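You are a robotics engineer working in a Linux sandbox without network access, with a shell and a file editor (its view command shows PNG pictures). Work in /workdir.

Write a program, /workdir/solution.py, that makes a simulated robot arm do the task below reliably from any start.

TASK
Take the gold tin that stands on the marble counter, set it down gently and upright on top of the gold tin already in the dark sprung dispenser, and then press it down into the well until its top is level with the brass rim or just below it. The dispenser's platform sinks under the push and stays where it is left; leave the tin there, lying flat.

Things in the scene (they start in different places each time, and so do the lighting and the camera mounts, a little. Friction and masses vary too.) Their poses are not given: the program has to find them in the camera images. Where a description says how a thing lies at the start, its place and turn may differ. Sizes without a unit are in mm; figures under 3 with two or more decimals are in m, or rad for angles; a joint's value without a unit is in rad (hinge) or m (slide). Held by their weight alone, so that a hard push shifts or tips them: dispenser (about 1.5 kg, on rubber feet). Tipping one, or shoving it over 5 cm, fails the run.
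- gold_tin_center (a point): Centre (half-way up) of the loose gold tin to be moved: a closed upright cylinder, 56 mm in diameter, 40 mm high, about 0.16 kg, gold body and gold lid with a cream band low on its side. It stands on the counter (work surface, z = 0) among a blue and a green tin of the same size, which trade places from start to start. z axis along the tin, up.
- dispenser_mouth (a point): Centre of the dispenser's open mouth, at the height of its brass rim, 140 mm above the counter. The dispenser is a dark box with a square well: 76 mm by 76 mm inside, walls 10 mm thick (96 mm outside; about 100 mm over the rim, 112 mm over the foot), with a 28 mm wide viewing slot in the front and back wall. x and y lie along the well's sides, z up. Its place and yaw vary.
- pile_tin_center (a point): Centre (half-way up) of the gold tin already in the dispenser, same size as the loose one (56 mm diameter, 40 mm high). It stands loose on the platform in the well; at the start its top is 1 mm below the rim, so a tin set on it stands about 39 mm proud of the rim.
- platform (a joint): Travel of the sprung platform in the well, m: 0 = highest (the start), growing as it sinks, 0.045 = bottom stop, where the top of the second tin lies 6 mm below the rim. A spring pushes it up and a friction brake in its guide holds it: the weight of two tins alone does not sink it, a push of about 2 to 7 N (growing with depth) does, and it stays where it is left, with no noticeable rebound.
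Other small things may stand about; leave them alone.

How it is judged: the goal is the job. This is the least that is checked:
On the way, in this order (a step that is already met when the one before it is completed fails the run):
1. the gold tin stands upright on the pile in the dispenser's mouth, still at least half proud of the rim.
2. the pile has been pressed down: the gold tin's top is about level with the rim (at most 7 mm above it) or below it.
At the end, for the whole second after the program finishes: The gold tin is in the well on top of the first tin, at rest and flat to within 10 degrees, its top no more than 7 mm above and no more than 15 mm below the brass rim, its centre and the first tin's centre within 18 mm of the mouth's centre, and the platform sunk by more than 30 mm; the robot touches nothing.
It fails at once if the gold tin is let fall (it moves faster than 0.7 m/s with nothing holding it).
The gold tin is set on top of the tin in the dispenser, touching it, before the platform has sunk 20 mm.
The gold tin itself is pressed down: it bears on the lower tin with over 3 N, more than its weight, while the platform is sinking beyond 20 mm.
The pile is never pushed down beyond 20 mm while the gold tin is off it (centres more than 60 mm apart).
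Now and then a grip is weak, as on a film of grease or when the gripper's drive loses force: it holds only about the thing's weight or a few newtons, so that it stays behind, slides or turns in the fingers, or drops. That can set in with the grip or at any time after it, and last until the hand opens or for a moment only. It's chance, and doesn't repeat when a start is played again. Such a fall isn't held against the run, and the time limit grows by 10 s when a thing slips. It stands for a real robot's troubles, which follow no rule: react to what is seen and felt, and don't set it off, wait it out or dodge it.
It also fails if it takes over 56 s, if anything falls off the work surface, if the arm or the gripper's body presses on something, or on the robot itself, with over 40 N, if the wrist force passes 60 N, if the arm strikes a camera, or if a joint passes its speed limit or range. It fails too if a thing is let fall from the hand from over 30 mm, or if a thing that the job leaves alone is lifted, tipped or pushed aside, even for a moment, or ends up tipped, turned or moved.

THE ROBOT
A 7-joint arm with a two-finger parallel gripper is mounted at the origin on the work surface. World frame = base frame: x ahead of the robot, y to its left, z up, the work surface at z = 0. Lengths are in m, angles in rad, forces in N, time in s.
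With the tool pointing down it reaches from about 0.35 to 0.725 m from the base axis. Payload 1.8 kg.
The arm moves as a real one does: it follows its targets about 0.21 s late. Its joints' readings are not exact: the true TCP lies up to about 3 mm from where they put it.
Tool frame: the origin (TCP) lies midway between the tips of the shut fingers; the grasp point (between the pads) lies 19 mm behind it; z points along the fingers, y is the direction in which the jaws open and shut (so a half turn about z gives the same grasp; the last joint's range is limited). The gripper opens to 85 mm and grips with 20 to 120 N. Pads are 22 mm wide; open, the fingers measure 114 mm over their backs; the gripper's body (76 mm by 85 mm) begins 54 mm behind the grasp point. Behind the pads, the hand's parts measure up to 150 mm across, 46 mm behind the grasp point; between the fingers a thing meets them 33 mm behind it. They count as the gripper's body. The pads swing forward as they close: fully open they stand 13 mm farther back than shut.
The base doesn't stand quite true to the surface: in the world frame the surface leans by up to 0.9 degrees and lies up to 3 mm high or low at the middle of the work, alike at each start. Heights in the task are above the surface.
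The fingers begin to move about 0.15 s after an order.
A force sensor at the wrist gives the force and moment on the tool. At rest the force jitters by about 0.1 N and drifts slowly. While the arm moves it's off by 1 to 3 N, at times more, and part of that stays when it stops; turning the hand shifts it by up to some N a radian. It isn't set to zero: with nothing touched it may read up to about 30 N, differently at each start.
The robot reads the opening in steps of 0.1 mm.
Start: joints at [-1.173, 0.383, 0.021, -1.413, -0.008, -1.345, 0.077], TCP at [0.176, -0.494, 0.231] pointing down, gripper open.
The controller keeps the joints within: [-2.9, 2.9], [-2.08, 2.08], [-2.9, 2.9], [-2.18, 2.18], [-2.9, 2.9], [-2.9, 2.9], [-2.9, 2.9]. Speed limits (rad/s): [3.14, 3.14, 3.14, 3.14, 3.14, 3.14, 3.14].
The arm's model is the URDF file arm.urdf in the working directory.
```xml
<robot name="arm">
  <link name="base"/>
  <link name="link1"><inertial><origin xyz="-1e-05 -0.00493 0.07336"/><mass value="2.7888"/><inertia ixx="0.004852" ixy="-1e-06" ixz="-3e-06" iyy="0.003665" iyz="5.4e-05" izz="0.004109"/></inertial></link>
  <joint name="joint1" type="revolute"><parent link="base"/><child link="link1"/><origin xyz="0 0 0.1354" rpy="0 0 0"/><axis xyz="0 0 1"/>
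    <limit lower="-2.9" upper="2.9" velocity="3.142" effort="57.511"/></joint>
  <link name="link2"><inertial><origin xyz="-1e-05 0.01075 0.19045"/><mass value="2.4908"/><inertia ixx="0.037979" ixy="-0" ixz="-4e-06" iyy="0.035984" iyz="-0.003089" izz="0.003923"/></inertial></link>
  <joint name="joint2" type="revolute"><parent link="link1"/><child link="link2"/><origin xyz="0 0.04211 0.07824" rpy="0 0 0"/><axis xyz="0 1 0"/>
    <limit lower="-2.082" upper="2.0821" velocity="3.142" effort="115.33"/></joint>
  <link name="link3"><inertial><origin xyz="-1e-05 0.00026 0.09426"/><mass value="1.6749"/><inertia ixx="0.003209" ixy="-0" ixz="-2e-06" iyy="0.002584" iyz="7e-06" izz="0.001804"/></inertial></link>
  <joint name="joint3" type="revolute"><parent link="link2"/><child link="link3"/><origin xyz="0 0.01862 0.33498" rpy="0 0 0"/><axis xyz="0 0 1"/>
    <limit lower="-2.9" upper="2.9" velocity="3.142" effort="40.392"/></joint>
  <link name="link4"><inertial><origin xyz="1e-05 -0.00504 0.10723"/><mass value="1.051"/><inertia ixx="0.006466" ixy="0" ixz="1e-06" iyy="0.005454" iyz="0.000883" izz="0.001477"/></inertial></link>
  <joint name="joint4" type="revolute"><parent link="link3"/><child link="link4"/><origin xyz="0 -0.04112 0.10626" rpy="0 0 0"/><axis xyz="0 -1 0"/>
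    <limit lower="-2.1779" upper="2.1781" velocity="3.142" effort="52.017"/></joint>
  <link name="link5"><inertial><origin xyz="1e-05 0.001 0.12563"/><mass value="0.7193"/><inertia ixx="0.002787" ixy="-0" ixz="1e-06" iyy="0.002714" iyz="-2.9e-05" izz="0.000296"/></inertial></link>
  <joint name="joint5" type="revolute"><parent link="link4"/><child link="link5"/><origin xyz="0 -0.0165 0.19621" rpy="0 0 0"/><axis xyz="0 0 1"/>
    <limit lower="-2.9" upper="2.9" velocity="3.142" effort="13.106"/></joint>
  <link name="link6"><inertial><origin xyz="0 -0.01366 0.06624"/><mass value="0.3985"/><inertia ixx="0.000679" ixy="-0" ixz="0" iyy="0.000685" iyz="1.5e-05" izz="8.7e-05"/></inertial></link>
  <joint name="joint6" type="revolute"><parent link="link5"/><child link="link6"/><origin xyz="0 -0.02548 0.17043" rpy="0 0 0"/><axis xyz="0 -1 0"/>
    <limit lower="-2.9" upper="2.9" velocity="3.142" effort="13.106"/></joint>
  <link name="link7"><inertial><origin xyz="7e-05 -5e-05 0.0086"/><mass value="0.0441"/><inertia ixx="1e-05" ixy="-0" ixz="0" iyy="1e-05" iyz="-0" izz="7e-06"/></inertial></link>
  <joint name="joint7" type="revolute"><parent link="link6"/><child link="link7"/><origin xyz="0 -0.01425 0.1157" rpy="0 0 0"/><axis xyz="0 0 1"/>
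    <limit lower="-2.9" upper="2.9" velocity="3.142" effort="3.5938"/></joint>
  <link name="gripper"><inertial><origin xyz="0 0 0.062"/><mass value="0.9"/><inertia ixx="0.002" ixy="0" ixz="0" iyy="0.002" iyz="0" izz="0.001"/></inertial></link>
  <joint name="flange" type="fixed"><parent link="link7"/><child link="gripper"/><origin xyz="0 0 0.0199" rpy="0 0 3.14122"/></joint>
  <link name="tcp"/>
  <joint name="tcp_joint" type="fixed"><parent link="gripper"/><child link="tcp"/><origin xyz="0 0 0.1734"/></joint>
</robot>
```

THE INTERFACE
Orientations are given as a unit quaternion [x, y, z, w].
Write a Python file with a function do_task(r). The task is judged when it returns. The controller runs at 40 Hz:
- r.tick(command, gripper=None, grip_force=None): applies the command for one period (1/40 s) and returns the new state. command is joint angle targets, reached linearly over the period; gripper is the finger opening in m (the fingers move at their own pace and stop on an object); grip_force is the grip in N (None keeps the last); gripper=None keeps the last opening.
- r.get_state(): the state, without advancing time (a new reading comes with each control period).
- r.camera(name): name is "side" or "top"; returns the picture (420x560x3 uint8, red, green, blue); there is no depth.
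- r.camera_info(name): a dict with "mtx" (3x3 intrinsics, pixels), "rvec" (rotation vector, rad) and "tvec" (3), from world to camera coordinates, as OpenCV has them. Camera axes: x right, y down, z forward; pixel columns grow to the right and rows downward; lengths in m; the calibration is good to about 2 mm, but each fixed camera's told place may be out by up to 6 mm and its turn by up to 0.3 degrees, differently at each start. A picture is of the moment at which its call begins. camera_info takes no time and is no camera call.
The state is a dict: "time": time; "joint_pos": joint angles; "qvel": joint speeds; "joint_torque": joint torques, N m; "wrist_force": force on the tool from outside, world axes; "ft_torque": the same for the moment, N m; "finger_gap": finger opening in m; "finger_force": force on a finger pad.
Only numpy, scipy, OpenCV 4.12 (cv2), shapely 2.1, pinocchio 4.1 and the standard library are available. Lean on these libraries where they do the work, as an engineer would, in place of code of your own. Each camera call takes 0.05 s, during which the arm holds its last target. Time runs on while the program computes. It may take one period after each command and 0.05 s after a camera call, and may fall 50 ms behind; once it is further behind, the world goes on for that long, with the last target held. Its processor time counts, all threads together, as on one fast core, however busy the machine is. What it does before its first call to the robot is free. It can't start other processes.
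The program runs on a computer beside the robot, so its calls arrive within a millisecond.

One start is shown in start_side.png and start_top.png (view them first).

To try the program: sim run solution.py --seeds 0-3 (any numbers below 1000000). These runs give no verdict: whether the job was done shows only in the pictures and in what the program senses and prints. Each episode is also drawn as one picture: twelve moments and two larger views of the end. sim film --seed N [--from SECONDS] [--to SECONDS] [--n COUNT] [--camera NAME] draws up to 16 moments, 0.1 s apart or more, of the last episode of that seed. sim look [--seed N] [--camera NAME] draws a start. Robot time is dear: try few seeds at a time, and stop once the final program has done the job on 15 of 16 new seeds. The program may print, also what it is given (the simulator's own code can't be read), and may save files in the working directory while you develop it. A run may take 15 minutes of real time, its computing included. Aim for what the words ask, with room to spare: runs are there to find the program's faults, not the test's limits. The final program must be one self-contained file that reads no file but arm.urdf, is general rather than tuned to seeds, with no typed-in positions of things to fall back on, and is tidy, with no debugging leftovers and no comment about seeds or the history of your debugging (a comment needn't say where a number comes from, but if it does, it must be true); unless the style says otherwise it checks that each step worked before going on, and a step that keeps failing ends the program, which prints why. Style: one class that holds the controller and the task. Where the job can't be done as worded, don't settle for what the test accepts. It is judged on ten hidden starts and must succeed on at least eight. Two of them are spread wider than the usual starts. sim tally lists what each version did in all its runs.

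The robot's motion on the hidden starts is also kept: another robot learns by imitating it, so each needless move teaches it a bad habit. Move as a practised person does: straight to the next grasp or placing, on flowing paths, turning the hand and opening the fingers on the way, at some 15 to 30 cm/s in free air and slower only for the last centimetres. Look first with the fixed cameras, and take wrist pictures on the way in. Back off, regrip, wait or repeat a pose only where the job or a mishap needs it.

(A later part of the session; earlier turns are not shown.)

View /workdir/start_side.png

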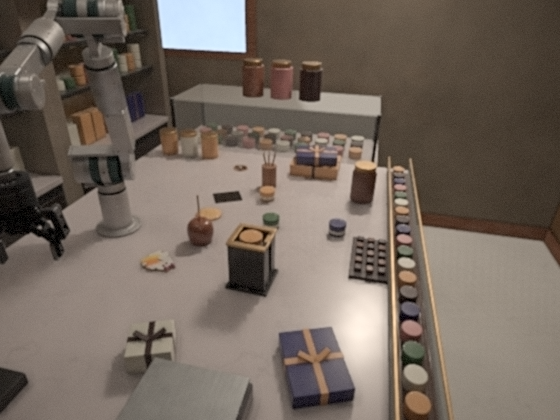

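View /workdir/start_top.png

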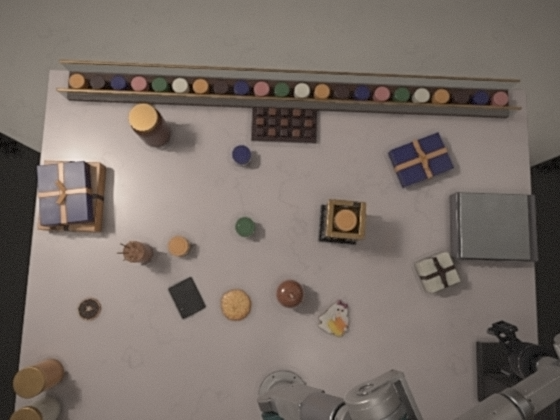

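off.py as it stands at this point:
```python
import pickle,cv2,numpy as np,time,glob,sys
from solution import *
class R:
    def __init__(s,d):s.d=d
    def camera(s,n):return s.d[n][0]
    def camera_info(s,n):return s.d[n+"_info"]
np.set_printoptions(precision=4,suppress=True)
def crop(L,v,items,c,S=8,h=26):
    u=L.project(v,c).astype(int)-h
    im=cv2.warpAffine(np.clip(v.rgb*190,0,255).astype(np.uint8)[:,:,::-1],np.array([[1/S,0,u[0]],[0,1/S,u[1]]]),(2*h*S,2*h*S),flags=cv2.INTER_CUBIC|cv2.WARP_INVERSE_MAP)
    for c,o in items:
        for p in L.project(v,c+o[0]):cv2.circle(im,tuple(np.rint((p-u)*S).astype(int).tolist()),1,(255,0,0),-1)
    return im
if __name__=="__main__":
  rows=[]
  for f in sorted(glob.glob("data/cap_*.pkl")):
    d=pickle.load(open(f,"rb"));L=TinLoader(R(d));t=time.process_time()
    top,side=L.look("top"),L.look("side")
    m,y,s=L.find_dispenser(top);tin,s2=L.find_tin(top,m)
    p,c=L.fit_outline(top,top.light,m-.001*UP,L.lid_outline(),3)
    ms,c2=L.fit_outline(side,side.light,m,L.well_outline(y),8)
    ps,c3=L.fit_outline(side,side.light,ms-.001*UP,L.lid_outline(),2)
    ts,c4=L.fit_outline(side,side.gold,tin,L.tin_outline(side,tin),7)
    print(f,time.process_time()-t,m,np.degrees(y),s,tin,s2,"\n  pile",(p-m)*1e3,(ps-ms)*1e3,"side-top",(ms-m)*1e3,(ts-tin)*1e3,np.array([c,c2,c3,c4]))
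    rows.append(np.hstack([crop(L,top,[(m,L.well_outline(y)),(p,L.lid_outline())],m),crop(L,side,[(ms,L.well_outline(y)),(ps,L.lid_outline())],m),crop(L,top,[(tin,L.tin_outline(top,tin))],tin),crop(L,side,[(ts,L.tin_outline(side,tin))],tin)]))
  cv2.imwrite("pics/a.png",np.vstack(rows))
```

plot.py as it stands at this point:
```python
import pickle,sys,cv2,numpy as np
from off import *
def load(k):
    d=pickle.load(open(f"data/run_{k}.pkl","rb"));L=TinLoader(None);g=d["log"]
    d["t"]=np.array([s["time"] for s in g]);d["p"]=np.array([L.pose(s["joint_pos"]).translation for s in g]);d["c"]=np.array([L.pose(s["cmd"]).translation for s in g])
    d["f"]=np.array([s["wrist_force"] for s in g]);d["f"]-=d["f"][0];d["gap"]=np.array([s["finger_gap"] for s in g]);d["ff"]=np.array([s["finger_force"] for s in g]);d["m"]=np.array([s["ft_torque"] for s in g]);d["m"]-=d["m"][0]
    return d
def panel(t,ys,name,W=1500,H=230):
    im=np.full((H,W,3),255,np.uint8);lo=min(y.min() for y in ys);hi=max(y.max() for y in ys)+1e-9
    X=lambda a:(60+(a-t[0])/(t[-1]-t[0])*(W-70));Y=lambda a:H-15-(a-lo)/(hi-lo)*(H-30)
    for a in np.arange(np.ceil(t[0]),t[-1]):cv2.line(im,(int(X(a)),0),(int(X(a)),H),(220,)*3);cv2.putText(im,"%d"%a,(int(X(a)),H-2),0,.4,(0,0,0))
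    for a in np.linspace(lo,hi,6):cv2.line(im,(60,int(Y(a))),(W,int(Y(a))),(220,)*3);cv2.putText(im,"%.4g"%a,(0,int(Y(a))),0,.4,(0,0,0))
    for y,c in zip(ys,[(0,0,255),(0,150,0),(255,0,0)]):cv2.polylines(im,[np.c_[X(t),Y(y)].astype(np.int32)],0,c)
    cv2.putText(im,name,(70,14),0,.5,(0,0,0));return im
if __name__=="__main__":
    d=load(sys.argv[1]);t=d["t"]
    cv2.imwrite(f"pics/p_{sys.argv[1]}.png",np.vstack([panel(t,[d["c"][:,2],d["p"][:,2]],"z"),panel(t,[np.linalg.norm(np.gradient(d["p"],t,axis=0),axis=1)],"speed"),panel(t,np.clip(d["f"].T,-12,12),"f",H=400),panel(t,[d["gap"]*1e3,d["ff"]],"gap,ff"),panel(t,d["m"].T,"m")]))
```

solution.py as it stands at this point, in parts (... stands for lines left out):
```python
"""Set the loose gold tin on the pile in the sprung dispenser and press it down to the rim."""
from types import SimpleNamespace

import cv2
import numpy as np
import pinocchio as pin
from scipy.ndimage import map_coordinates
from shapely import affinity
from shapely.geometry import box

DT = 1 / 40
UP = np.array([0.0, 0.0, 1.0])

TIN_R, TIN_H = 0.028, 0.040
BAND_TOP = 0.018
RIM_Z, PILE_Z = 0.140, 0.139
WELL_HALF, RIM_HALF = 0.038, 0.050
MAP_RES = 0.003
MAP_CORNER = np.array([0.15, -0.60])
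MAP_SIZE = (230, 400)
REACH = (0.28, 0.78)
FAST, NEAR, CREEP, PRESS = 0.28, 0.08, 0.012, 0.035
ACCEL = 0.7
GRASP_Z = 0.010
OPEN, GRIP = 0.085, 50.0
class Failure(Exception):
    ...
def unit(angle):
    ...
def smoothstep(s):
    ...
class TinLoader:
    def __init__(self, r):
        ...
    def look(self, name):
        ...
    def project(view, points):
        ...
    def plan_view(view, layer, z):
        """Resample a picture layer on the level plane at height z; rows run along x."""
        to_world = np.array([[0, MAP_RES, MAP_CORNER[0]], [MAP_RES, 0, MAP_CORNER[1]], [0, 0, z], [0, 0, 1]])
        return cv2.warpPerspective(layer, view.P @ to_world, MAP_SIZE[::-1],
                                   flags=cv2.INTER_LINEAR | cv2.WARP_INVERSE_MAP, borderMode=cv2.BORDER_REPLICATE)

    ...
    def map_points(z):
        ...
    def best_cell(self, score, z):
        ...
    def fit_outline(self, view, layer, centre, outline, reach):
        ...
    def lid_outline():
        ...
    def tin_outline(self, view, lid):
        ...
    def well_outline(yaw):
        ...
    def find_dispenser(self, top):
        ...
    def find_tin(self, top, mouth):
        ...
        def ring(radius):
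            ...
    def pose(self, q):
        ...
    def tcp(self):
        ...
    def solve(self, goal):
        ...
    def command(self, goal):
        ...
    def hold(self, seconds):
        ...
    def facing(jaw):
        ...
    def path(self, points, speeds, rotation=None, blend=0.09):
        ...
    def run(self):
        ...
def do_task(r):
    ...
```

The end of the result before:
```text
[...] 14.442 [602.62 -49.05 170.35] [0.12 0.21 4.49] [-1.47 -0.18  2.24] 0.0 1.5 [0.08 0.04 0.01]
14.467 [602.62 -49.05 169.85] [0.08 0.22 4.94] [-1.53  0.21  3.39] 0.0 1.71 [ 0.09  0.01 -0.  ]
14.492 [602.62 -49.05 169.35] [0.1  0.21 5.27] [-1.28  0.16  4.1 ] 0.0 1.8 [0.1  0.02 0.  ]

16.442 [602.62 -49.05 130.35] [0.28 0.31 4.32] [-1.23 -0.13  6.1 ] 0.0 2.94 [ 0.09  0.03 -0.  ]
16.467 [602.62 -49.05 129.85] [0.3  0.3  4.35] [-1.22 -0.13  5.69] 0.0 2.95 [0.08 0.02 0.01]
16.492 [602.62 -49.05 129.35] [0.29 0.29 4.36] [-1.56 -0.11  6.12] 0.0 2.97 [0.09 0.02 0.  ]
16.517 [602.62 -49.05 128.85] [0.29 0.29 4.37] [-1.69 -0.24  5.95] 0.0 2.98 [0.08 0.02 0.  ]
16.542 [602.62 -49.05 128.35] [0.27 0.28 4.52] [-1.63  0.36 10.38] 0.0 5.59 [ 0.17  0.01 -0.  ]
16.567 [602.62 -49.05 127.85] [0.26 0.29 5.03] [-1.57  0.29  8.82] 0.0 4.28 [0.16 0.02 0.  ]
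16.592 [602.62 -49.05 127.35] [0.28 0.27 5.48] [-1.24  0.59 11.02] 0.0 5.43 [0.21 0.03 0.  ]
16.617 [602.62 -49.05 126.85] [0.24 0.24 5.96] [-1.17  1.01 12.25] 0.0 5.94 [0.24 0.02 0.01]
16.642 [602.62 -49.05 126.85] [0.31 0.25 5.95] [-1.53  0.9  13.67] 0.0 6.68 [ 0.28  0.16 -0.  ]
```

```bash
cd /workdir; python - <<'E'
from plot import *
rows=[]
for k in (31113,51306):
    d=load(k);row=[]
    class RR:
        def camera(s,n):return s.im
        def camera_info(s,n):return d["info"][n]
    rr=RR();L=TinLoader(rr)
    def V(i):rr.im=d["pics"][i][2];return L.look(d["pics"][i][0])
    top,side=V(0),V(1);m,y,_=L.find_dispenser(top);ms,_=L.fit_outline(side,side.light,m,L.well_outline(y),8)
    v=V(8);p,c=L.fit_outline(v,v.light,ms-.006*UP,L.lid_outline(),3);print("final",(p-ms)*1e3,c)
    for i,z in((4,L.pose(d["pics"][4][1]["joint_pos"]).translation[2]+.031),(7,.176)):
        v=V(i);c=np.r_[p[:2],z]
        a=np.linspace(0,2*np.pi,24,endpoint=False);ring=TIN_R*unit(a);near=unit(a)@(v.eye-c)>0
        pts=np.r_[ring,ring[near]-.022*UP,ring[near]-.04*UP]
        row.append(crop(L,v,[(c,(pts,))],c-.02*UP,S=12,h=20))
        v2=SimpleNamespace(P=v.P,rgb=np.dstack([v.gold*3]*3));row.append(crop(L,v2,[(c,(pts,))],c-.02*UP,S=12,h=20))
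    rows.append(np.hstack(row))
cv2.imwrite("pics/a.png",np.vstack(rows))
E
```

View /workdir/pics/a.png

```text
final [-0.5501  5.5226 -6.    ] 0.21564081
final [ 0.069   2.2959 -6.    ] 0.27836305
```

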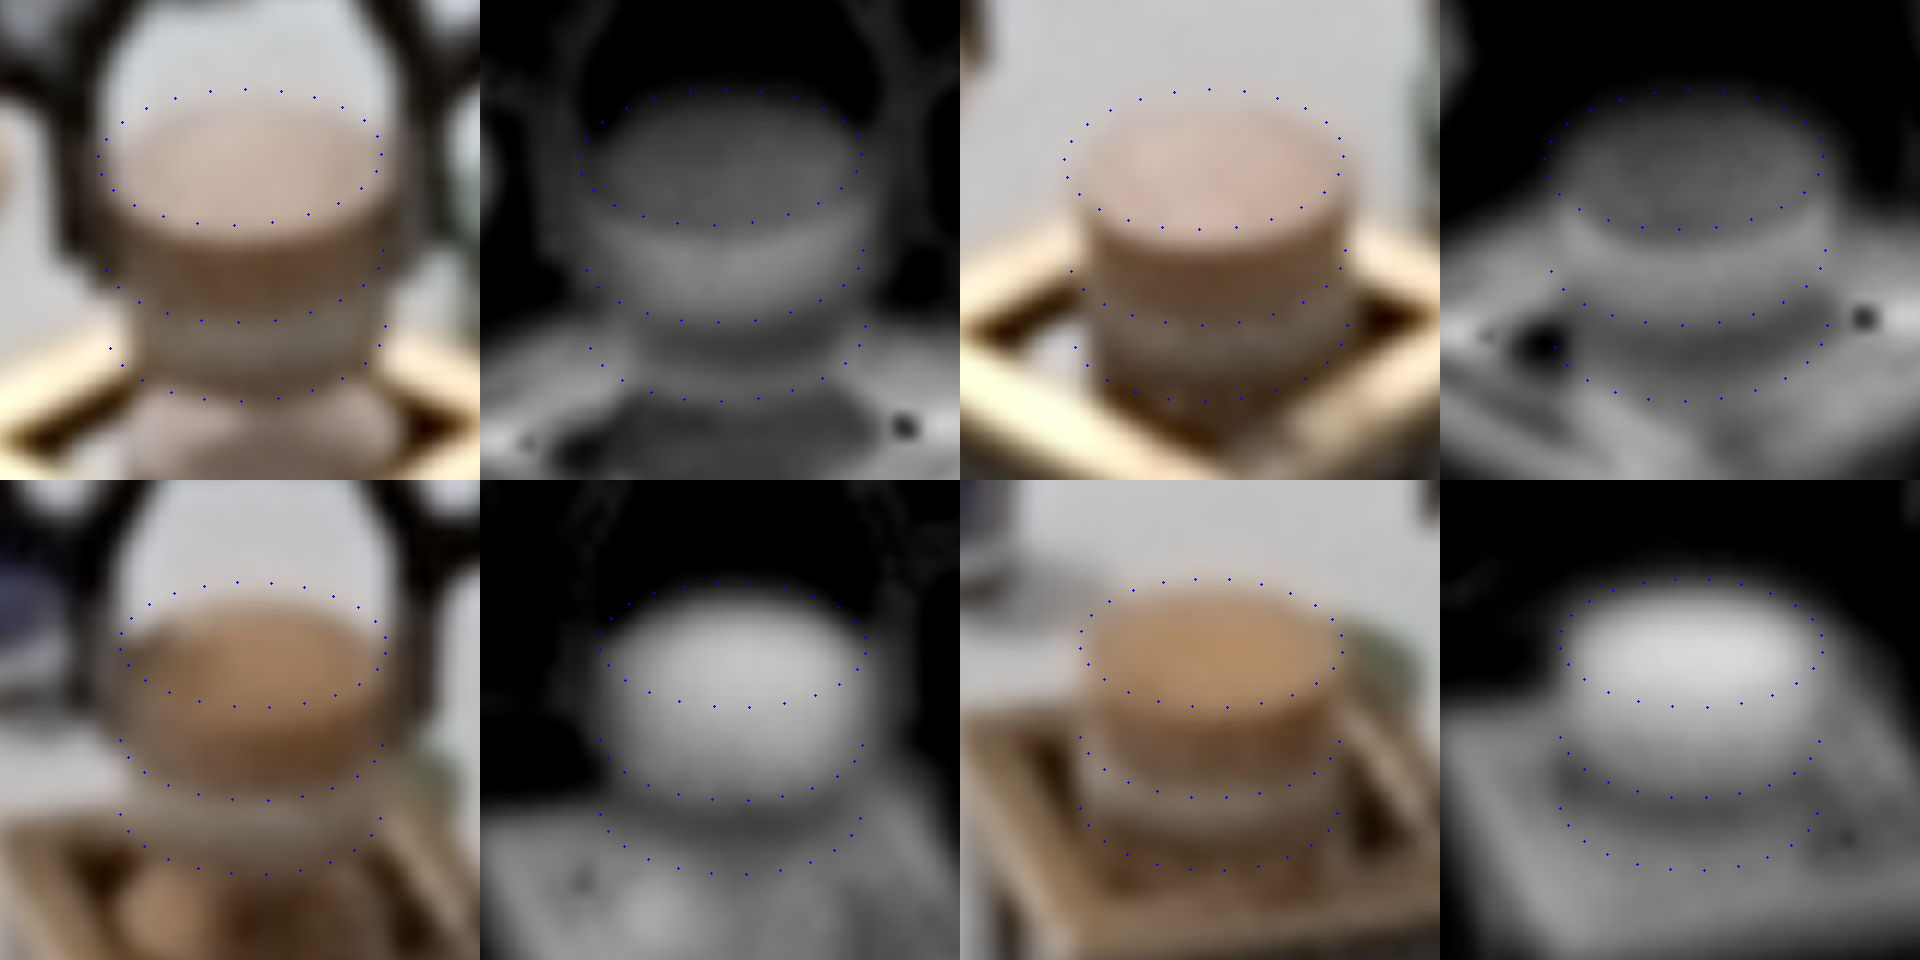

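```bash
cd /workdir; cat > solution.py <<'E'
"""Set the loose gold tin on the pile in the sprung dispenser and press it down to the rim.

The cameras' told poses are out by about as much as the tin's play in the well, so the tin is
placed by differences within one camera. The jaws shut across the side camera's line of sight:
along that line the tin stays where the top camera saw it relative to the mouth, and across it
the side camera compares the held tin with the mouth on the way in. Heights come from touch.
"""
from types import SimpleNamespace

import cv2
import numpy as np
import pinocchio as pin
from scipy.ndimage import distance_transform_edt, map_coordinates
from shapely import affinity
from shapely.geometry import box

DT = 1 / 40
UP = np.array([0.0, 0.0, 1.0])
FLAT = np.array([1.0, 1.0, 0.0])

# The things, m.
TIN_R, TIN_H = 0.028, 0.040
BAND_DEPTH = 0.020                      # from the lid down to the cream band
RIM_Z, PILE_Z = 0.140, 0.139
WELL_HALF, RIM_HALF, FOOT_HALF = 0.038, 0.050, 0.056

# The plan view in which things are sought, and the least scores that count as seen.
MAP_RES = 0.003
MAP_CORNER = np.array([0.15, -0.60])
MAP_SIZE = (215, 400)
SEARCH_RADII = (0.30, 0.78)
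DISPENSER_SCORE, TIN_SCORE, SIDE_CONTRAST = 0.10, 0.10, 0.06

# Motion: m, m/s, m/s^2, rad, N.
FAST, NEAR, CREEP, PRESS = 0.28, 0.07, 0.015, 0.03
ACCEL = 0.7
TRAVEL_Z = 0.22
TRAVEL_RADII = (0.37, 0.70)
JOINT_LIMITS = np.array([2.9, 2.08, 2.9, 2.18, 2.9, 2.9, 2.9]) - 0.03
GRASP_HEIGHT = 0.010                    # TCP above the tin's bottom
OPEN, RELEASE, LEAST_HELD = 0.085, 0.076, 0.048
GRIP, LIGHT_GRIP = 40.0, 20.0
TOUCH_FORCE, BLOCKED_FORCE = 1.8, 10.0
FINAL_DEPTH = 0.0025                    # the tin's top below the rim
ATTEMPTS = 4


class Mishap(Exception):
    """A step went wrong; the job may be taken up again from wherever the tin now is."""


class Failure(Exception):
    """The job cannot go on."""


def unit(angle):
    """Level unit vector(s) at the given heading(s)."""
    return np.stack([np.cos(angle), np.sin(angle), np.zeros_like(angle)], axis=-1)


def heading(vector):
    return np.arctan2(vector[1], vector[0])


def span(vector):
    """Level length of a vector."""
    return np.hypot(vector[0], vector[1])


def at_height(point, z):
    return point * FLAT + z * UP


class TinLoader:
    """Perception, arm control and the task's steps."""

    def __init__(self, r):
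        cv2.setNumThreads(1)
        self.r = r
        self.model = pin.buildModelFromUrdf("arm.urdf")
        self.data = self.model.createData()
        self.tcp_frame = self.model.getFrameId("tcp")
        self.cells = np.dstack([MAP_CORNER + np.moveaxis(np.indices(MAP_SIZE), 0, -1) * MAP_RES, np.zeros(MAP_SIZE)])
        radii = np.linalg.norm(self.cells, axis=2)
        self.searched = (radii > SEARCH_RADII[0]) & (radii < SEARCH_RADII[1])

        # What is commanded: joints, TCP, the jaws' heading and the tool's lean from straight down.
        self.state = r.get_state()
        self.q = np.array(self.state["joint_pos"], float)
        start = self.pose(self.q)
        self.goal = start.translation
        self.jaw = heading(start.rotation[:, 1]) % (2 * np.pi)
        self.lean = pin.log3(start.rotation @ self.facing(self.jaw).T)
        self.speed = 0.0
        self.opening, self.grip = OPEN, GRIP
        self.carrying = False
        self.forces = [self.state["wrist_force"][2]]

        # What is known of the scene; survey() fills it in.
        self.mouth = self.side_mouth = self.well_yaw = self.sight = self.top_error = self.clearance = None
        self.expected = None            # the lid's place if the tin is let go with next to no fall
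        self.sunk = 0.0                 # how far the platform has been pushed down so far

    # ------------------------------------------------------------------ pictures

    def look(self, name):
        """Take a picture and scale its colours so that the counter is white (1, 1, 1)."""
        image = self.r.camera(name).astype(np.float32)
        info = self.r.camera_info(name)
        rotation = cv2.Rodrigues(np.asarray(info["rvec"], float))[0]
        shift = np.asarray(info["tvec"], float).ravel()
        view = SimpleNamespace(P=np.asarray(info["mtx"]) @ np.c_[rotation, shift], eye=-rotation.T @ shift)
        pixels = self.project(view, self.cells[::8, ::8][self.searched[::8, ::8]])
        u, v = np.clip(pixels, 0, np.array(image.shape[1::-1]) - 1).astype(int).T
        counter = image[v, u]
        counter = counter[counter.sum(1) >= np.median(counter.sum(1))]
        view.rgb = cv2.GaussianBlur(image, (0, 0), 0.6) / np.median(counter, axis=0)
        red, green, blue = cv2.split(view.rgb)
        view.gold = np.minimum(red - blue, 2.2 * (green - blue))
        view.light = red
        return view

    @staticmethod
    def project(view, points):
        h = points @ view.P[:, :3].T + view.P[:, 3]
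        return h[..., :2] / h[..., 2:]

    @staticmethod
    def plan_view(view, layer, z):
        """Resample a picture layer on the level plane at height z; rows run along x."""
        to_world = np.array([[0, MAP_RES, MAP_CORNER[0]], [MAP_RES, 0, MAP_CORNER[1]], [0, 0, z], [0, 0, 1]])
        return cv2.warpPerspective(layer, view.P @ to_world, MAP_SIZE[::-1],
                                   flags=cv2.INTER_LINEAR | cv2.WARP_INVERSE_MAP, borderMode=cv2.BORDER_REPLICATE)

    def best_cell(self, score):
        return np.unravel_index(np.argmax(np.where(self.searched, score, -np.inf)), MAP_SIZE)

    def fit_edges(self, view, centre, edges, reach):
        """Slide a thing's edges up to reach pixels to where they match the picture best.

        Each edge is (layer, points about centre, tangents, directions in which the layer falls).
        Returns where that puts the centre, at its given height, and the mean contrast.
        """
        probes = []
        for layer, points, tangents, falling in edges:
            pixels = self.project(view, centre + points)
            along = self.project(view, centre + points + 1e-3 * tangents) - pixels
            away = self.project(view, centre + points + 1e-3 * falling) - pixels
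            normals = along[:, ::-1] * [1, -1] / np.linalg.norm(along, axis=1, keepdims=True)
            probes.append((layer, pixels, 0.9 * normals * np.sign(np.sum(normals * away, axis=1, keepdims=True))))

        def sample(layer, pixels):
            return map_coordinates(layer, pixels.T[::-1], order=1, mode="nearest")

        shift = np.zeros(2)
        for extent, step in ((reach, 0.75), (0.6, 0.15)):
            ticks = np.arange(-round(extent / step), round(extent / step) + 1) * step
            trials = shift + np.stack(np.meshgrid(ticks, ticks), -1).reshape(-1, 1, 2)
            falls = np.concatenate([sample(layer, trials + pixels - normals) - sample(layer, trials + pixels + normals)
                                    for layer, pixels, normals in probes])
            contrast = np.mean(0.3 * np.tanh(falls / 0.3), axis=0)
            shift = trials[np.argmax(contrast), 0]
        ray = np.linalg.solve(view.P[:, :3], [*(self.project(view, centre) + shift), 1.0])
        return view.eye + ray * (centre[2] - view.eye[2]) / ray[2], contrast.max()

    @staticmethod
    def arc(layer, middle, half_angle, depth=0.0):
        """An edge round part of a standing tin, depth below its lid."""
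        angles = middle + np.linspace(-half_angle, half_angle, 18)
        return layer, TIN_R * unit(angles) - depth * UP, unit(angles + np.pi / 2), unit(angles)

    @staticmethod
    def flanks(layer, sight, top, bottom):
        """The upright edges left and right of a standing tin, between two heights above its lid."""
        sides = np.repeat(unit(sight + np.array([-0.5, 0.5]) * np.pi), 8, axis=0)
        heights = np.tile(np.linspace(top, bottom, 8), 2)
        return layer, TIN_R * sides + np.outer(heights, UP), np.tile(UP, (16, 1)), sides

    def fit_tin_from_side(self, side, lid, reach=7, held=False):
        sight = heading(lid - side.eye)
        edges = [self.arc(side.gold, sight, 1.3), self.arc(side.light, sight + np.pi, 1.1),
                 self.arc(side.gold, sight + np.pi, 1.1, BAND_DEPTH), self.flanks(side.gold, sight, 0, -BAND_DEPTH)]
        if held:
            edges.append(self.flanks(side.light, sight, 0.010, -BAND_DEPTH))
        return self.fit_edges(side, lid, edges, reach)

    def fit_mouth(self, view, centre, yaw, reach):
        """Fit the brass rim's inner edge."""
        sides = np.repeat(yaw + np.arange(4) * np.pi / 2, 10)
        along = np.tile(np.linspace(-0.85, 0.85, 10), 4)[:, None]
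        tangents = unit(sides + np.pi / 2)
        edge = view.light, WELL_HALF * (unit(sides) + along * tangents), tangents, -unit(sides)
        return self.fit_edges(view, centre, [edge], reach)

    def find_dispenser(self, top):
        """The mouth's centre and yaw: a bright lid in a dark square in a bright frame."""
        layer = self.plan_view(top, 0.5 * np.minimum(top.light, 1.1) + top.gold, RIM_Z)
        x, y = np.mgrid[-24:25, -24:25] * MAP_RES
        lid = np.hypot(x, y) < TIN_R
        yaws = np.radians(np.arange(0.0, 90.0, 10.0))

        def mean_over(mask):
            return cv2.filter2D(layer, -1, (mask / mask.sum()).astype(np.float32))

        on_lid, scores = mean_over(lid), []
        for yaw in yaws:
            square = np.maximum(abs(x * np.cos(yaw) + y * np.sin(yaw)), abs(y * np.cos(yaw) - x * np.sin(yaw)))
            on_frame = mean_over((square > WELL_HALF) & (square < RIM_HALF))
            scores.append(np.minimum(on_lid, on_frame) - mean_over(~lid & (square <= WELL_HALF)))
        score = np.max(scores, axis=0)
        cell = self.best_cell(score)
        if score[cell] < DISPENSER_SCORE:
            raise Failure("the dispenser is not to be seen")
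        yaws = yaws[np.argmax([s[cell] for s in scores])] + np.radians(np.arange(-7.5, 8.0, 2.5))
        fits = [self.fit_mouth(top, at_height(self.cells[cell], RIM_Z), yaw, 2.25) for yaw in yaws]
        best = np.argmax([contrast for _, contrast in fits])
        return fits[best][0], yaws[best]

    def find_tin(self, top):
        """The lid of the tin-sized gold disc on the counter as the top camera places it, or None."""
        gold = cv2.blur(self.plan_view(top, top.gold, TIN_H), (3, 3))

        def ring(radius):
            steps = np.rint(radius / MAP_RES * unit(np.arange(12) * np.pi / 6)[:, :2]).astype(int)
            return np.sort([np.roll(gold, step, axis=(0, 1)) for step in steps], axis=0)

        score = np.minimum(gold, ring(0.7 * TIN_R)[0]) - np.maximum(ring(1.4 * TIN_R)[-4], 0)
        pile = top.eye + (self.mouth - self.top_error - top.eye) * (TIN_H - top.eye[2]) / (RIM_Z - top.eye[2])
        score[np.linalg.norm(self.cells - pile * FLAT, axis=2) < RIM_HALF] = -np.inf
        cell = self.best_cell(score)
        if score[cell] < TIN_SCORE:
            return None
        lid = at_height(self.cells[cell], TIN_H)
        sight = heading(lid - top.eye)
        edges = [self.arc(top.gold, sight, 1.5), self.arc(top.gold, sight + np.pi, 1.5, BAND_DEPTH)]
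        return self.fit_edges(top, lid, edges, 2.25)[0]

    def survey(self):
        """Find the dispenser and return the loose tin's lid."""
        top, side = self.look("top"), self.look("side")
        mouth, self.well_yaw = self.find_dispenser(top)
        self.side_mouth, _ = self.fit_mouth(side, mouth, self.well_yaw, 8)
        self.sight = heading(mouth - side.eye)
        # The cameras count alike across the side camera's sight; along it that camera sees poorly.
        along, across = self.split(self.side_mouth - mouth)
        self.top_error = 0.2 * along + 0.5 * across
        self.mouth = mouth + self.top_error
        return self.locate_tin(top, side)

    def split(self, offset):
        """An offset's level parts along and across the side camera's sight of the mouth."""
        along = unit(self.sight) * (offset @ unit(self.sight))
        return along, offset * FLAT - along

    def as_side_sees(self, point):
        return point + self.side_mouth - self.mouth

    def locate_tin(self, top, side):
        """Return the lid of the tin on the counter and map the free room about it."""
        lid = self.find_tin(top)
        if lid is None:
            raise Failure("no gold tin is to be seen standing on the counter")
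        lid = lid + self.top_error
        rgb = self.plan_view(top, top.rgb, TIN_H)
        clutter = (np.ptp(rgb, axis=2) > 0.17) | (rgb.max(axis=2) < 0.35)
        clutter &= np.linalg.norm(self.cells + self.top_error - lid * FLAT, axis=2) > TIN_R + 0.012
        self.clearance = distance_transform_edt(~clutter) * MAP_RES
        seen, contrast = self.fit_tin_from_side(side, self.as_side_sees(lid), 4)
        if contrast > SIDE_CONTRAST:
            across = unit(heading(lid - side.eye) + np.pi / 2)
            lid = lid + 0.5 * across * ((seen - self.as_side_sees(lid)) @ across)
        return lid

    def tin_standing_at(self, side, lid, reach):
        """Where the side camera shows the tin standing near the given lid place, or None."""
        seen, contrast = self.fit_tin_from_side(side, self.as_side_sees(lid), reach)
        return lid + seen - self.as_side_sees(lid) if contrast > SIDE_CONTRAST else None

    # ------------------------------------------------------------------ arm

    def pose(self, q):
        pin.framesForwardKinematics(self.model, self.data, np.asarray(q, float))
        return self.data.oMf[self.tcp_frame].copy()

    @property
    def tcp(self):
        return self.pose(self.state["joint_pos"]).translation

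    @staticmethod
    def facing(jaw):
        """The tool pointing down with its jaws along the heading jaw."""
        return np.column_stack([unit(jaw + np.pi / 2), unit(jaw), -UP])

    def tick(self):
        """Command the present goal for one period; the third joint is all but left still."""
        rotation = pin.exp3(self.lean) @ self.facing(self.jaw)
        weights = np.array([1, 1, 0.05, 1, 1, 1, 1])
        q = self.q
        for _ in range(3):
            now = self.pose(q)
            error = np.r_[self.goal - now.translation, pin.log3(rotation @ now.rotation.T)]
            J = weights * pin.computeFrameJacobian(self.model, self.data, q, self.tcp_frame, pin.LOCAL_WORLD_ALIGNED)
            q = q + weights * (J.T @ np.linalg.solve(J @ J.T + 1e-5 * np.eye(6), error))
        self.q = np.clip(self.q + np.clip(q - self.q, -2.0 * DT, 2.0 * DT), -JOINT_LIMITS, JOINT_LIMITS)
        self.state = self.r.tick(self.q, self.opening, self.grip)
        self.forces.append(self.state["wrist_force"][2])
        if self.carrying and self.state["finger_gap"] < LEAST_HELD:
            raise Mishap("the tin slipped out of the fingers")

    def wait(self, seconds, until=lambda: False):
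        """Hold the goal; returns whether the condition was met in time."""
        self.speed = 0.0
        for _ in range(round(seconds / DT)):
            if until():
                return True
            self.tick()
        return until()

    def move(self, points, speed=FAST, slow=(), jaw=None, blend=0.15, end_speed=0.0, until=lambda: False):
        """Flow through the points with rounded corners, turning the hand on the way.

        slow lists (distance from the end, speed limit). Returns whether until() cut the move short.
        """
        points = np.array([self.goal, *points])
        points = points[np.r_[True, np.linalg.norm(np.diff(points, axis=0), axis=1) > 1e-4]]
        if len(points) < 2:
            return False
        legs = np.diff(points, axis=0)
        lengths = np.linalg.norm(legs, axis=1)
        ends = np.cumsum(lengths)
        s = np.linspace(0, ends[-1], max(int(ends[-1] / 0.001), 8))
        line = np.column_stack([np.interp(s, np.r_[0, ends], c) for c in points.T])
        room = 0.5 * lengths
        room[[0, -1]] = 0.8 * lengths[[0, -1]]
        for i in range(len(legs) - 1):
            cut = min(blend, room[i], room[i + 1])
            bend = legs[i + 1] / lengths[i + 1] - legs[i] / lengths[i]
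            line += np.outer(np.maximum(cut - abs(s - ends[i]), 0) ** 2 / (4 * cut), bend)

        steps = np.linalg.norm(np.diff(line, axis=0), axis=1) + 1e-9
        curvature = np.linalg.norm(np.diff(np.diff(line, axis=0) / steps[:, None], axis=0), axis=1) / steps[1:]
        turn = 0.0 if jaw is None else jaw - self.jaw
        v = np.full(len(s), min(speed, ends[-1] / (abs(turn) + 1e-9)))
        for distance, limit in slow:
            v = np.where(s >= ends[-1] - distance, np.minimum(v, limit), v)
        v[1:-1] = np.minimum(v[1:-1], np.sqrt(ACCEL / (curvature + 1e-9)))
        v[0], v[-1] = self.speed, end_speed
        gain = 2 * ACCEL * np.r_[0, np.cumsum(steps)]
        v = np.sqrt(np.minimum(np.minimum.accumulate(v ** 2 - gain) + gain,
                               np.minimum.accumulate((v ** 2 + gain)[::-1])[::-1] - gain).clip(0))
        times = np.r_[0, np.cumsum(2 * steps / (v[1:] + v[:-1]))]

        first_jaw, first_lean = self.jaw, self.lean
        for t in np.linspace(0, times[-1], int(np.ceil(times[-1] / DT)) + 1)[1:]:
            share = min(np.interp(t, times, s) / (0.88 * ends[-1]), 1.0)
            share = share * share * (3 - 2 * share)
            self.goal = np.array([np.interp(t, times, c) for c in line.T])
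            self.jaw, self.lean = first_jaw + share * turn, (1 - share) * first_lean
            self.tick()
            if until():
                self.speed = 0.0
                return True
        self.speed = end_speed
        return False

    def route(self, target):
        """Points that lead up to the travel height, round the base and down onto the target."""
        def within_reach(point):
            return at_height(point * np.clip(span(point), *TRAVEL_RADII) / span(point), TRAVEL_Z)

        first, last = within_reach(self.goal), within_reach(target)
        points = [first] if self.goal[2] < TRAVEL_Z - 0.01 else []
        leg = (last - first) * FLAT
        nearest = first + leg * np.clip(-(first @ leg) / (leg @ leg + 1e-9), 0, 1)
        if span(nearest) < TRAVEL_RADII[0] - 0.02:
            points.append(within_reach(nearest))
        return points + [last, target]

    def jaw_cost(self, jaw, place):
        """The cost of turning the jaws to a heading at a place; infinite beyond the last joint's range."""
        wrist = self.q[6] + heading(place) - heading(self.goal) - (jaw - self.jaw)
        return abs(jaw - self.jaw) if abs(wrist) < JOINT_LIMITS[6] - 0.2 else np.inf

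    def rest_force(self):
        """The upward wrist force over the last half second, leaving out the newest readings."""
        return np.median(self.forces[-20:-3] or self.forces)

    # ------------------------------------------------------------------ task

    def choose_jaw(self, lid):
        """The jaw heading nearest to across the side camera's sight that keeps the hand clear."""
        def placed(shape, angle, centre):
            return affinity.translate(affinity.rotate(shape, angle, (0, 0), use_radians=True), *centre[:2])

        dispenser = placed(box(-FOOT_HALF, -FOOT_HALF, FOOT_HALF, FOOT_HALF), self.well_yaw, self.mouth)
        hand = box(-0.075, -0.020, 0.075, 0.020) | box(-0.043, -0.038, 0.043, 0.038)
        fingers = np.array([(a, b) for a in (-0.057, -0.043, 0.043, 0.057) for b in (-0.011, 0.011)])

        def cost(jaw):
            total = abs(np.cos(jaw - self.sight)) + 0.05 * self.jaw_cost(jaw, lid)
            if lid[2] < RIM_Z:
                spots = (lid - self.top_error + fingers @ unit(jaw + np.array([0, np.pi / 2])))[:, :2]
                room = map_coordinates(self.clearance, ((spots - MAP_CORNER) / MAP_RES).T, order=1, mode="nearest")
                outline = placed(hand, jaw, lid)
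                total += 150 * max(0.016 - room.min(), 0) + 150 * max(0.015 - outline.distance(dispenser), 0)
                total += 5000 * outline.intersection(dispenser).area
            return total

        return min(self.sight + np.radians(np.arange(-90.0, 360.0, 10.0)), key=cost)

    def pick(self, lid):
        """Come down round the tin and shut the fingers on it."""
        grasp = lid + (GRASP_HEIGHT - TIN_H) * UP
        self.opening, self.grip = OPEN, LIGHT_GRIP
        self.expected = lid

        def blocked():
            return self.forces[-1] - self.rest_force() > 0.7 * BLOCKED_FORCE

        points = self.route(grasp) if span(grasp - self.goal) > 0.015 else [grasp]
        blend = np.clip(span(lid - self.mouth) - 0.05, 0.03, 0.15)
        if self.move(points, slow=[(0.025, NEAR)], jaw=self.choose_jaw(lid), blend=blend, until=blocked):
            self.expected = None
            raise Mishap("the hand struck something on the way to the tin")
        self.wait(0.5, lambda: np.linalg.norm(self.tcp - grasp) < 0.008)
        self.opening = 0.0
        self.wait(1.0, lambda: self.state["finger_force"] > 0.5 * LIGHT_GRIP)
        self.grip = GRIP
        if abs(self.state["finger_gap"] - 2 * TIN_R) > 2 * TIN_R - LEAST_HELD:
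            self.expected = None
            raise Mishap("the fingers did not shut on the tin")
        if self.state["finger_force"] < 0.25 * LIGHT_GRIP:
            raise Mishap("the grip is too weak to lift the tin")
        self.carrying = True

    def held_offset(self, lid_z):
        """How far the side camera shows the held tin off the mouth's centre, or None if unclear."""
        lid = at_height(self.as_side_sees(self.tcp), lid_z)
        seen, contrast = self.fit_tin_from_side(self.look("side"), lid, 9, held=True)
        return (seen - self.side_mouth) * FLAT if contrast > SIDE_CONTRAST else None

    def carry(self):
        """Bring the tin in over the mouth; returns the TCP at which it should meet the pile."""
        seat = at_height(self.mouth, PILE_Z - self.sunk + GRASP_HEIGHT)
        jaw = min(self.sight + np.array([-0.5, 0.5, 1.5]) * np.pi, key=lambda j: self.jaw_cost(j, seat))
        self.move(self.route(seat + 0.025 * UP), jaw=jaw, end_speed=NEAR)
        tcp = self.tcp
        offset = self.held_offset(tcp[2] + TIN_H - GRASP_HEIGHT)
        if offset is None:
            return seat
        along, across = self.split(offset - (tcp - self.mouth))
        print("hover", along @ unit(self.sight), across @ unit(self.sight + np.pi / 2))  # DEV
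        return seat - across

    def lower(self, seat):
        """Lower the tin until it bears on something; returns the push and the TCP height at first touch."""
        heights = [self.tcp[2]]

        def touching():
            heights.append(self.tcp[2])
            return min(self.forces[-2:]) - self.rest_force() > TOUCH_FORCE

        while self.move([seat + 0.006 * UP] * int(self.goal[2] > seat[2] + 0.006) + [seat - 0.014 * UP],
                        NEAR, slow=[(0.020, CREEP)], until=touching):
            rest, touch = self.rest_force(), np.mean(heights[-3:-1])
            self.goal = at_height(self.goal, touch - 0.003)
            self.wait(0.2)
            push = np.mean(self.forces[-3:]) - rest
            if push > 0.6 * TOUCH_FORCE:
                return push, touch
        raise Mishap("the tin did not meet the pile")

    def set_down(self, seat):
        """Stand the tin on the pile, which yields where the rim would not; returns its lid's centre."""
        for _ in range(3):
            push, touch = self.lower(seat)
            print("push", push, touch, self.tcp)  # DEV
            if push < BLOCKED_FORCE:
                self.sunk += touch - self.goal[2]
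                self.carrying = False
                self.expected = at_height(self.mouth, PILE_Z - self.sunk + TIN_H)
                return self.goal + (TIN_H - GRASP_HEIGHT) * UP
            offset = self.held_offset(RIM_Z + TIN_H)
            if offset is None:
                break
            print("the tin came down on the rim; shifting it")
            seat = at_height(self.goal - offset, touch)
            self.move([at_height(self.goal, touch + 0.008), seat + 0.008 * UP], NEAR)
        raise Failure("the tin keeps coming down on the rim")

    def let_go(self, lid):
        """Open the fingers and rise past the lid."""
        self.opening = RELEASE
        self.wait(0.1)
        self.move([at_height(self.goal, max(lid[2], self.expected[2]) + 0.011)])
        if self.state["finger_gap"] < 2 * TIN_R + 0.005:
            raise Failure("the fingers did not open")

    def press(self, lid):
        """Push the tin down with the shut fingertips until its top is just below the rim."""
        self.wait(0.5, lambda: self.tcp[2] > lid[2] - 0.003)
        self.opening, self.grip = 0.0, LIGHT_GRIP
        self.wait(1.0, lambda: self.state["finger_gap"] < 0.045)
        self.look("side")  # DEV
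        touch = rest = None

        def blocked():
            return touch is not None and self.forces[-1] - rest > BLOCKED_FORCE

        def done():
            nonlocal touch, rest
            if touch is None:
                rest = self.rest_force()
                if self.state["finger_force"] > 0.5 or self.forces[-1] - rest > 1.5 * TOUCH_FORCE:
                    touch = self.tcp[2] + 0.5 * PRESS * DT
                return self.goal[2] < PILE_Z + 0.010
            return blocked() or self.goal[2] <= touch - travel

        travel = PILE_Z - self.sunk + TIN_H - RIM_Z + FINAL_DEPTH
        self.move([at_height(lid, RIM_Z - 0.015)], PRESS, until=done)
        if touch is None:
            self.expected = None
            raise Mishap("the fingers found no tin on the pile")
        if not blocked():
            self.goal = at_height(self.goal, touch - travel)
            self.wait(0.6, lambda: blocked() or self.tcp[2] < self.goal[2] + 0.001)
        pressed = touch - self.tcp[2]
        print("press", touch, self.tcp[2], self.sunk, self.forces[-1] - rest)  # DEV
        self.sunk += pressed
        self.goal = at_height(self.goal, self.tcp[2])
        # Short of the full travel is fine where the platform has met its bottom stop.
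        if pressed < travel - FINAL_DEPTH and self.tcp[2] > RIM_Z:
            self.expected = at_height(self.mouth, self.tcp[2])
            raise Mishap("the tin jammed before it was level with the rim")

    def withdraw(self):
        """Rise straight up, clear of the tin."""
        self.move([self.goal + 0.06 * UP])
        self.wait(0.3)

    def recover(self):
        """Open the hand and find the tin again; returns its lid."""
        self.speed = 0.0
        tcp = self.tcp
        if self.carrying and (span(tcp - self.expected) > 0.015 or tcp[2] > self.expected[2] + 0.04):
            over_mouth = span(tcp - self.mouth) < 0.02
            self.expected = at_height(self.mouth, PILE_Z - self.sunk + TIN_H) if over_mouth else None
        self.carrying = False
        self.opening = OPEN
        if self.expected is not None:
            self.move([at_height(self.goal, max(self.goal[2], self.expected[2] + 0.015))])
            self.wait(1.0, lambda: self.state["finger_gap"] > OPEN - 0.005 and self.tcp[2] > self.expected[2])
            lid = self.tin_standing_at(self.look("side"), self.expected, 7)
            if lid is not None and lid[2] > RIM_Z:
                return lid
            if lid is not None and span(lid - self.expected) < 0.012:
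                return self.expected

        # Swing aside, out of the top camera's way.
        aside = 0.42 * unit(heading(tcp) - 0.9) + TRAVEL_Z * UP
        self.move(self.route(aside), blend=0.05)
        self.wait(0.3)
        top, side = self.look("top"), self.look("side")
        if self.find_tin(top) is None:
            lid = self.tin_standing_at(side, at_height(self.mouth, PILE_Z - self.sunk + TIN_H), 15)
            if lid is not None:
                return lid
        return self.locate_tin(top, side)

    def in_mouth(self, lid):
        """Whether a standing tin is on the pile with room to pass the rim."""
        offset = unit(self.well_yaw + np.array([0, np.pi / 2])) @ (lid - self.mouth)
        return lid[2] > RIM_Z and abs(offset).max() < WELL_HALF - TIN_R - 0.003

    def run(self):
        lid = self.survey()
        for attempts_left in reversed(range(ATTEMPTS)):
            try:
                if self.in_mouth(lid):
                    above = lid + 0.011 * UP
                    self.move(self.route(above) if span(above - self.goal) > 0.02 else [above], blend=0.03)
                else:
                    self.pick(lid)
                    lid = self.set_down(self.carry())
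                    self.let_go(lid)
                self.press(lid)
                self.withdraw()
                self.look("side")  # DEV
                print("done: the tin is pressed down to the rim")
                return
            except Mishap as mishap:
                print(mishap, self.state["time"])
                if attempts_left:
                    lid = self.recover()
        raise Failure(f"it went wrong {ATTEMPTS} times")


def do_task(r):
    loader = TinLoader(r)
    try:
        loader.run()
    except Failure as failure:
        print(f"stopped: {failure}")
E
cat > off.py <<'E'
import pickle,cv2,numpy as np,time,glob,sys
from solution import *
np.set_printoptions(precision=4,suppress=True,linewidth=200)
class R:
    def __init__(s,info=None,**im):s.info=info;s.im=im
    def camera(s,n):return s.im[n]
    def camera_info(s,n):return s.info[n]
    def get_state(s):return dict(joint_pos=np.array([-1.173,0.383,0.021,-1.413,-0.008,-1.345,0.077]),wrist_force=np.zeros(3))
_T=TinLoader
def TinLoader(r):return _T(r or R())
def crop(L,v,c,S=6,h=26):
    u=L.project(v,c).astype(int)-h
    return cv2.warpAffine(np.clip(v.rgb*190,0,255).astype(np.uint8)[:,:,::-1],np.array([[1/S,0,u[0]],[0,1/S,u[1]]]),(2*h*S,2*h*S),flags=cv2.INTER_CUBIC|cv2.WARP_INVERSE_MAP)
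def spy(L):
    out=[];f=L.fit_edges
    def g(view,centre,edges,reach):
        p,c=f(view,centre,edges,reach);S=6;h=26;u=L.project(view,centre).astype(int)-h;im=crop(L,view,centre)
        for e in edges:
            for x in L.project(view,p+e[1]):cv2.circle(im,tuple(np.rint((x-u)*S).astype(int).tolist()),1,(255,0,0),-1)
        cv2.putText(im,"%.3f"%c,(3,15),0,.5,(0,0,255));out.append((im,p,c));return p,c
    L.fit_edges=g;return out
if __name__=="__main__":
  for f in sorted(glob.glob("data/cap_*.pkl")):
    d=pickle.load(open(f,"rb"));L=TinLoader(R({n:d[n+"_info"] for n in("top","side")},top=d["top"][0],side=d["side"][0]));o=spy(L);t=time.process_time()
    lid=L.survey();print(lid,L.mouth,np.degrees(L.choose_jaw(lid)-L.sight),[round(float(x[2]),3) for x in o[-3:]],time.process_time()-t)
  for k in (31113,51306):
    d=pickle.load(open(f"data/run_{k}.pkl","rb"));r=R(d["info"],top=d["pics"][0][2],side=d["pics"][1][2]);L=TinLoader(r);L.survey();o=spy(L)
    for i in(4,6):
        r.im["side"]=d["pics"][i][2];L.state=d["pics"][i][1];print(L.held_offset(L.tcp[2]+.03)*1e3,o[-1][2])
    for i in(7,8,1):
        r.im["side"]=d["pics"][i][2];print(L.tin_standing_at(L.look("side"),at_height(L.mouth,.176),15),L.mouth,o[-1][2])
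    cv2.imwrite(f"pics/a{k}.png",np.hstack([x[0] for x in o]))
  cv2.imwrite("pics/a.png",np.vstack([cv2.imread(f"pics/a{k}.png") for k in (31113,51306)]))
E
python off.py; for s in $(seq 100 139); do sim look --seed $s --camera top >/dev/null; done; ls pics | head -20
```

View /workdir/pics/a.png

```text
[0.5607 0.031  0.04  ] [0.5046 0.5862 0.14  ] 90.0 [0.095, 0.129, -0.003] 0.8577347800000004
[0.6173 0.0746 0.04  ] [ 0.522  -0.1001  0.14  ] 90.0 [0.241, 0.126, 0.107] 0.68603558
[0.4565 0.1354 0.04  ] [ 0.6413 -0.2722  0.14  ] 90.00000000000001 [0.081, 0.129, 0.058] 0.6870369690000002
[0.6215 0.3283 0.04  ] [ 0.6474 -0.2657  0.14  ] 90.0 [0.004, 0.125, 0.099] 0.6089159739999994
[-173.6001   96.437     0.    ] 0.10853951
[-174.0232   96.0657    0.    ] 0.10569563
None [ 0.6474 -0.2657  0.14  ] 0.0039326292
None [ 0.6474 -0.2657  0.14  ] 0.003220163
None [ 0.6474 -0.2657  0.14  ] 0.0031780803
[-28.3601 186.1969   0.    ] 0.08867679
[-28.5773 185.8251   0.    ] 0.08173525
None [ 0.6413 -0.2723  0.14  ] 0.018911578
None [ 0.6413 -0.2723  0.14  ] 0.018765494
None [ 0.6413 -0.2723  0.14  ] 0.015851762
a.png
a31113.png
a51306.png
b.png
c.png
film_6_0.png
film_6_1.png
look_1.png
look_10.png
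look_11.png
look_12.png
look_13.png
look_14.png
look_15.png
look_16.png
look_17.png
look_18.png
look_19.png
look_2.png
look_20.png
```

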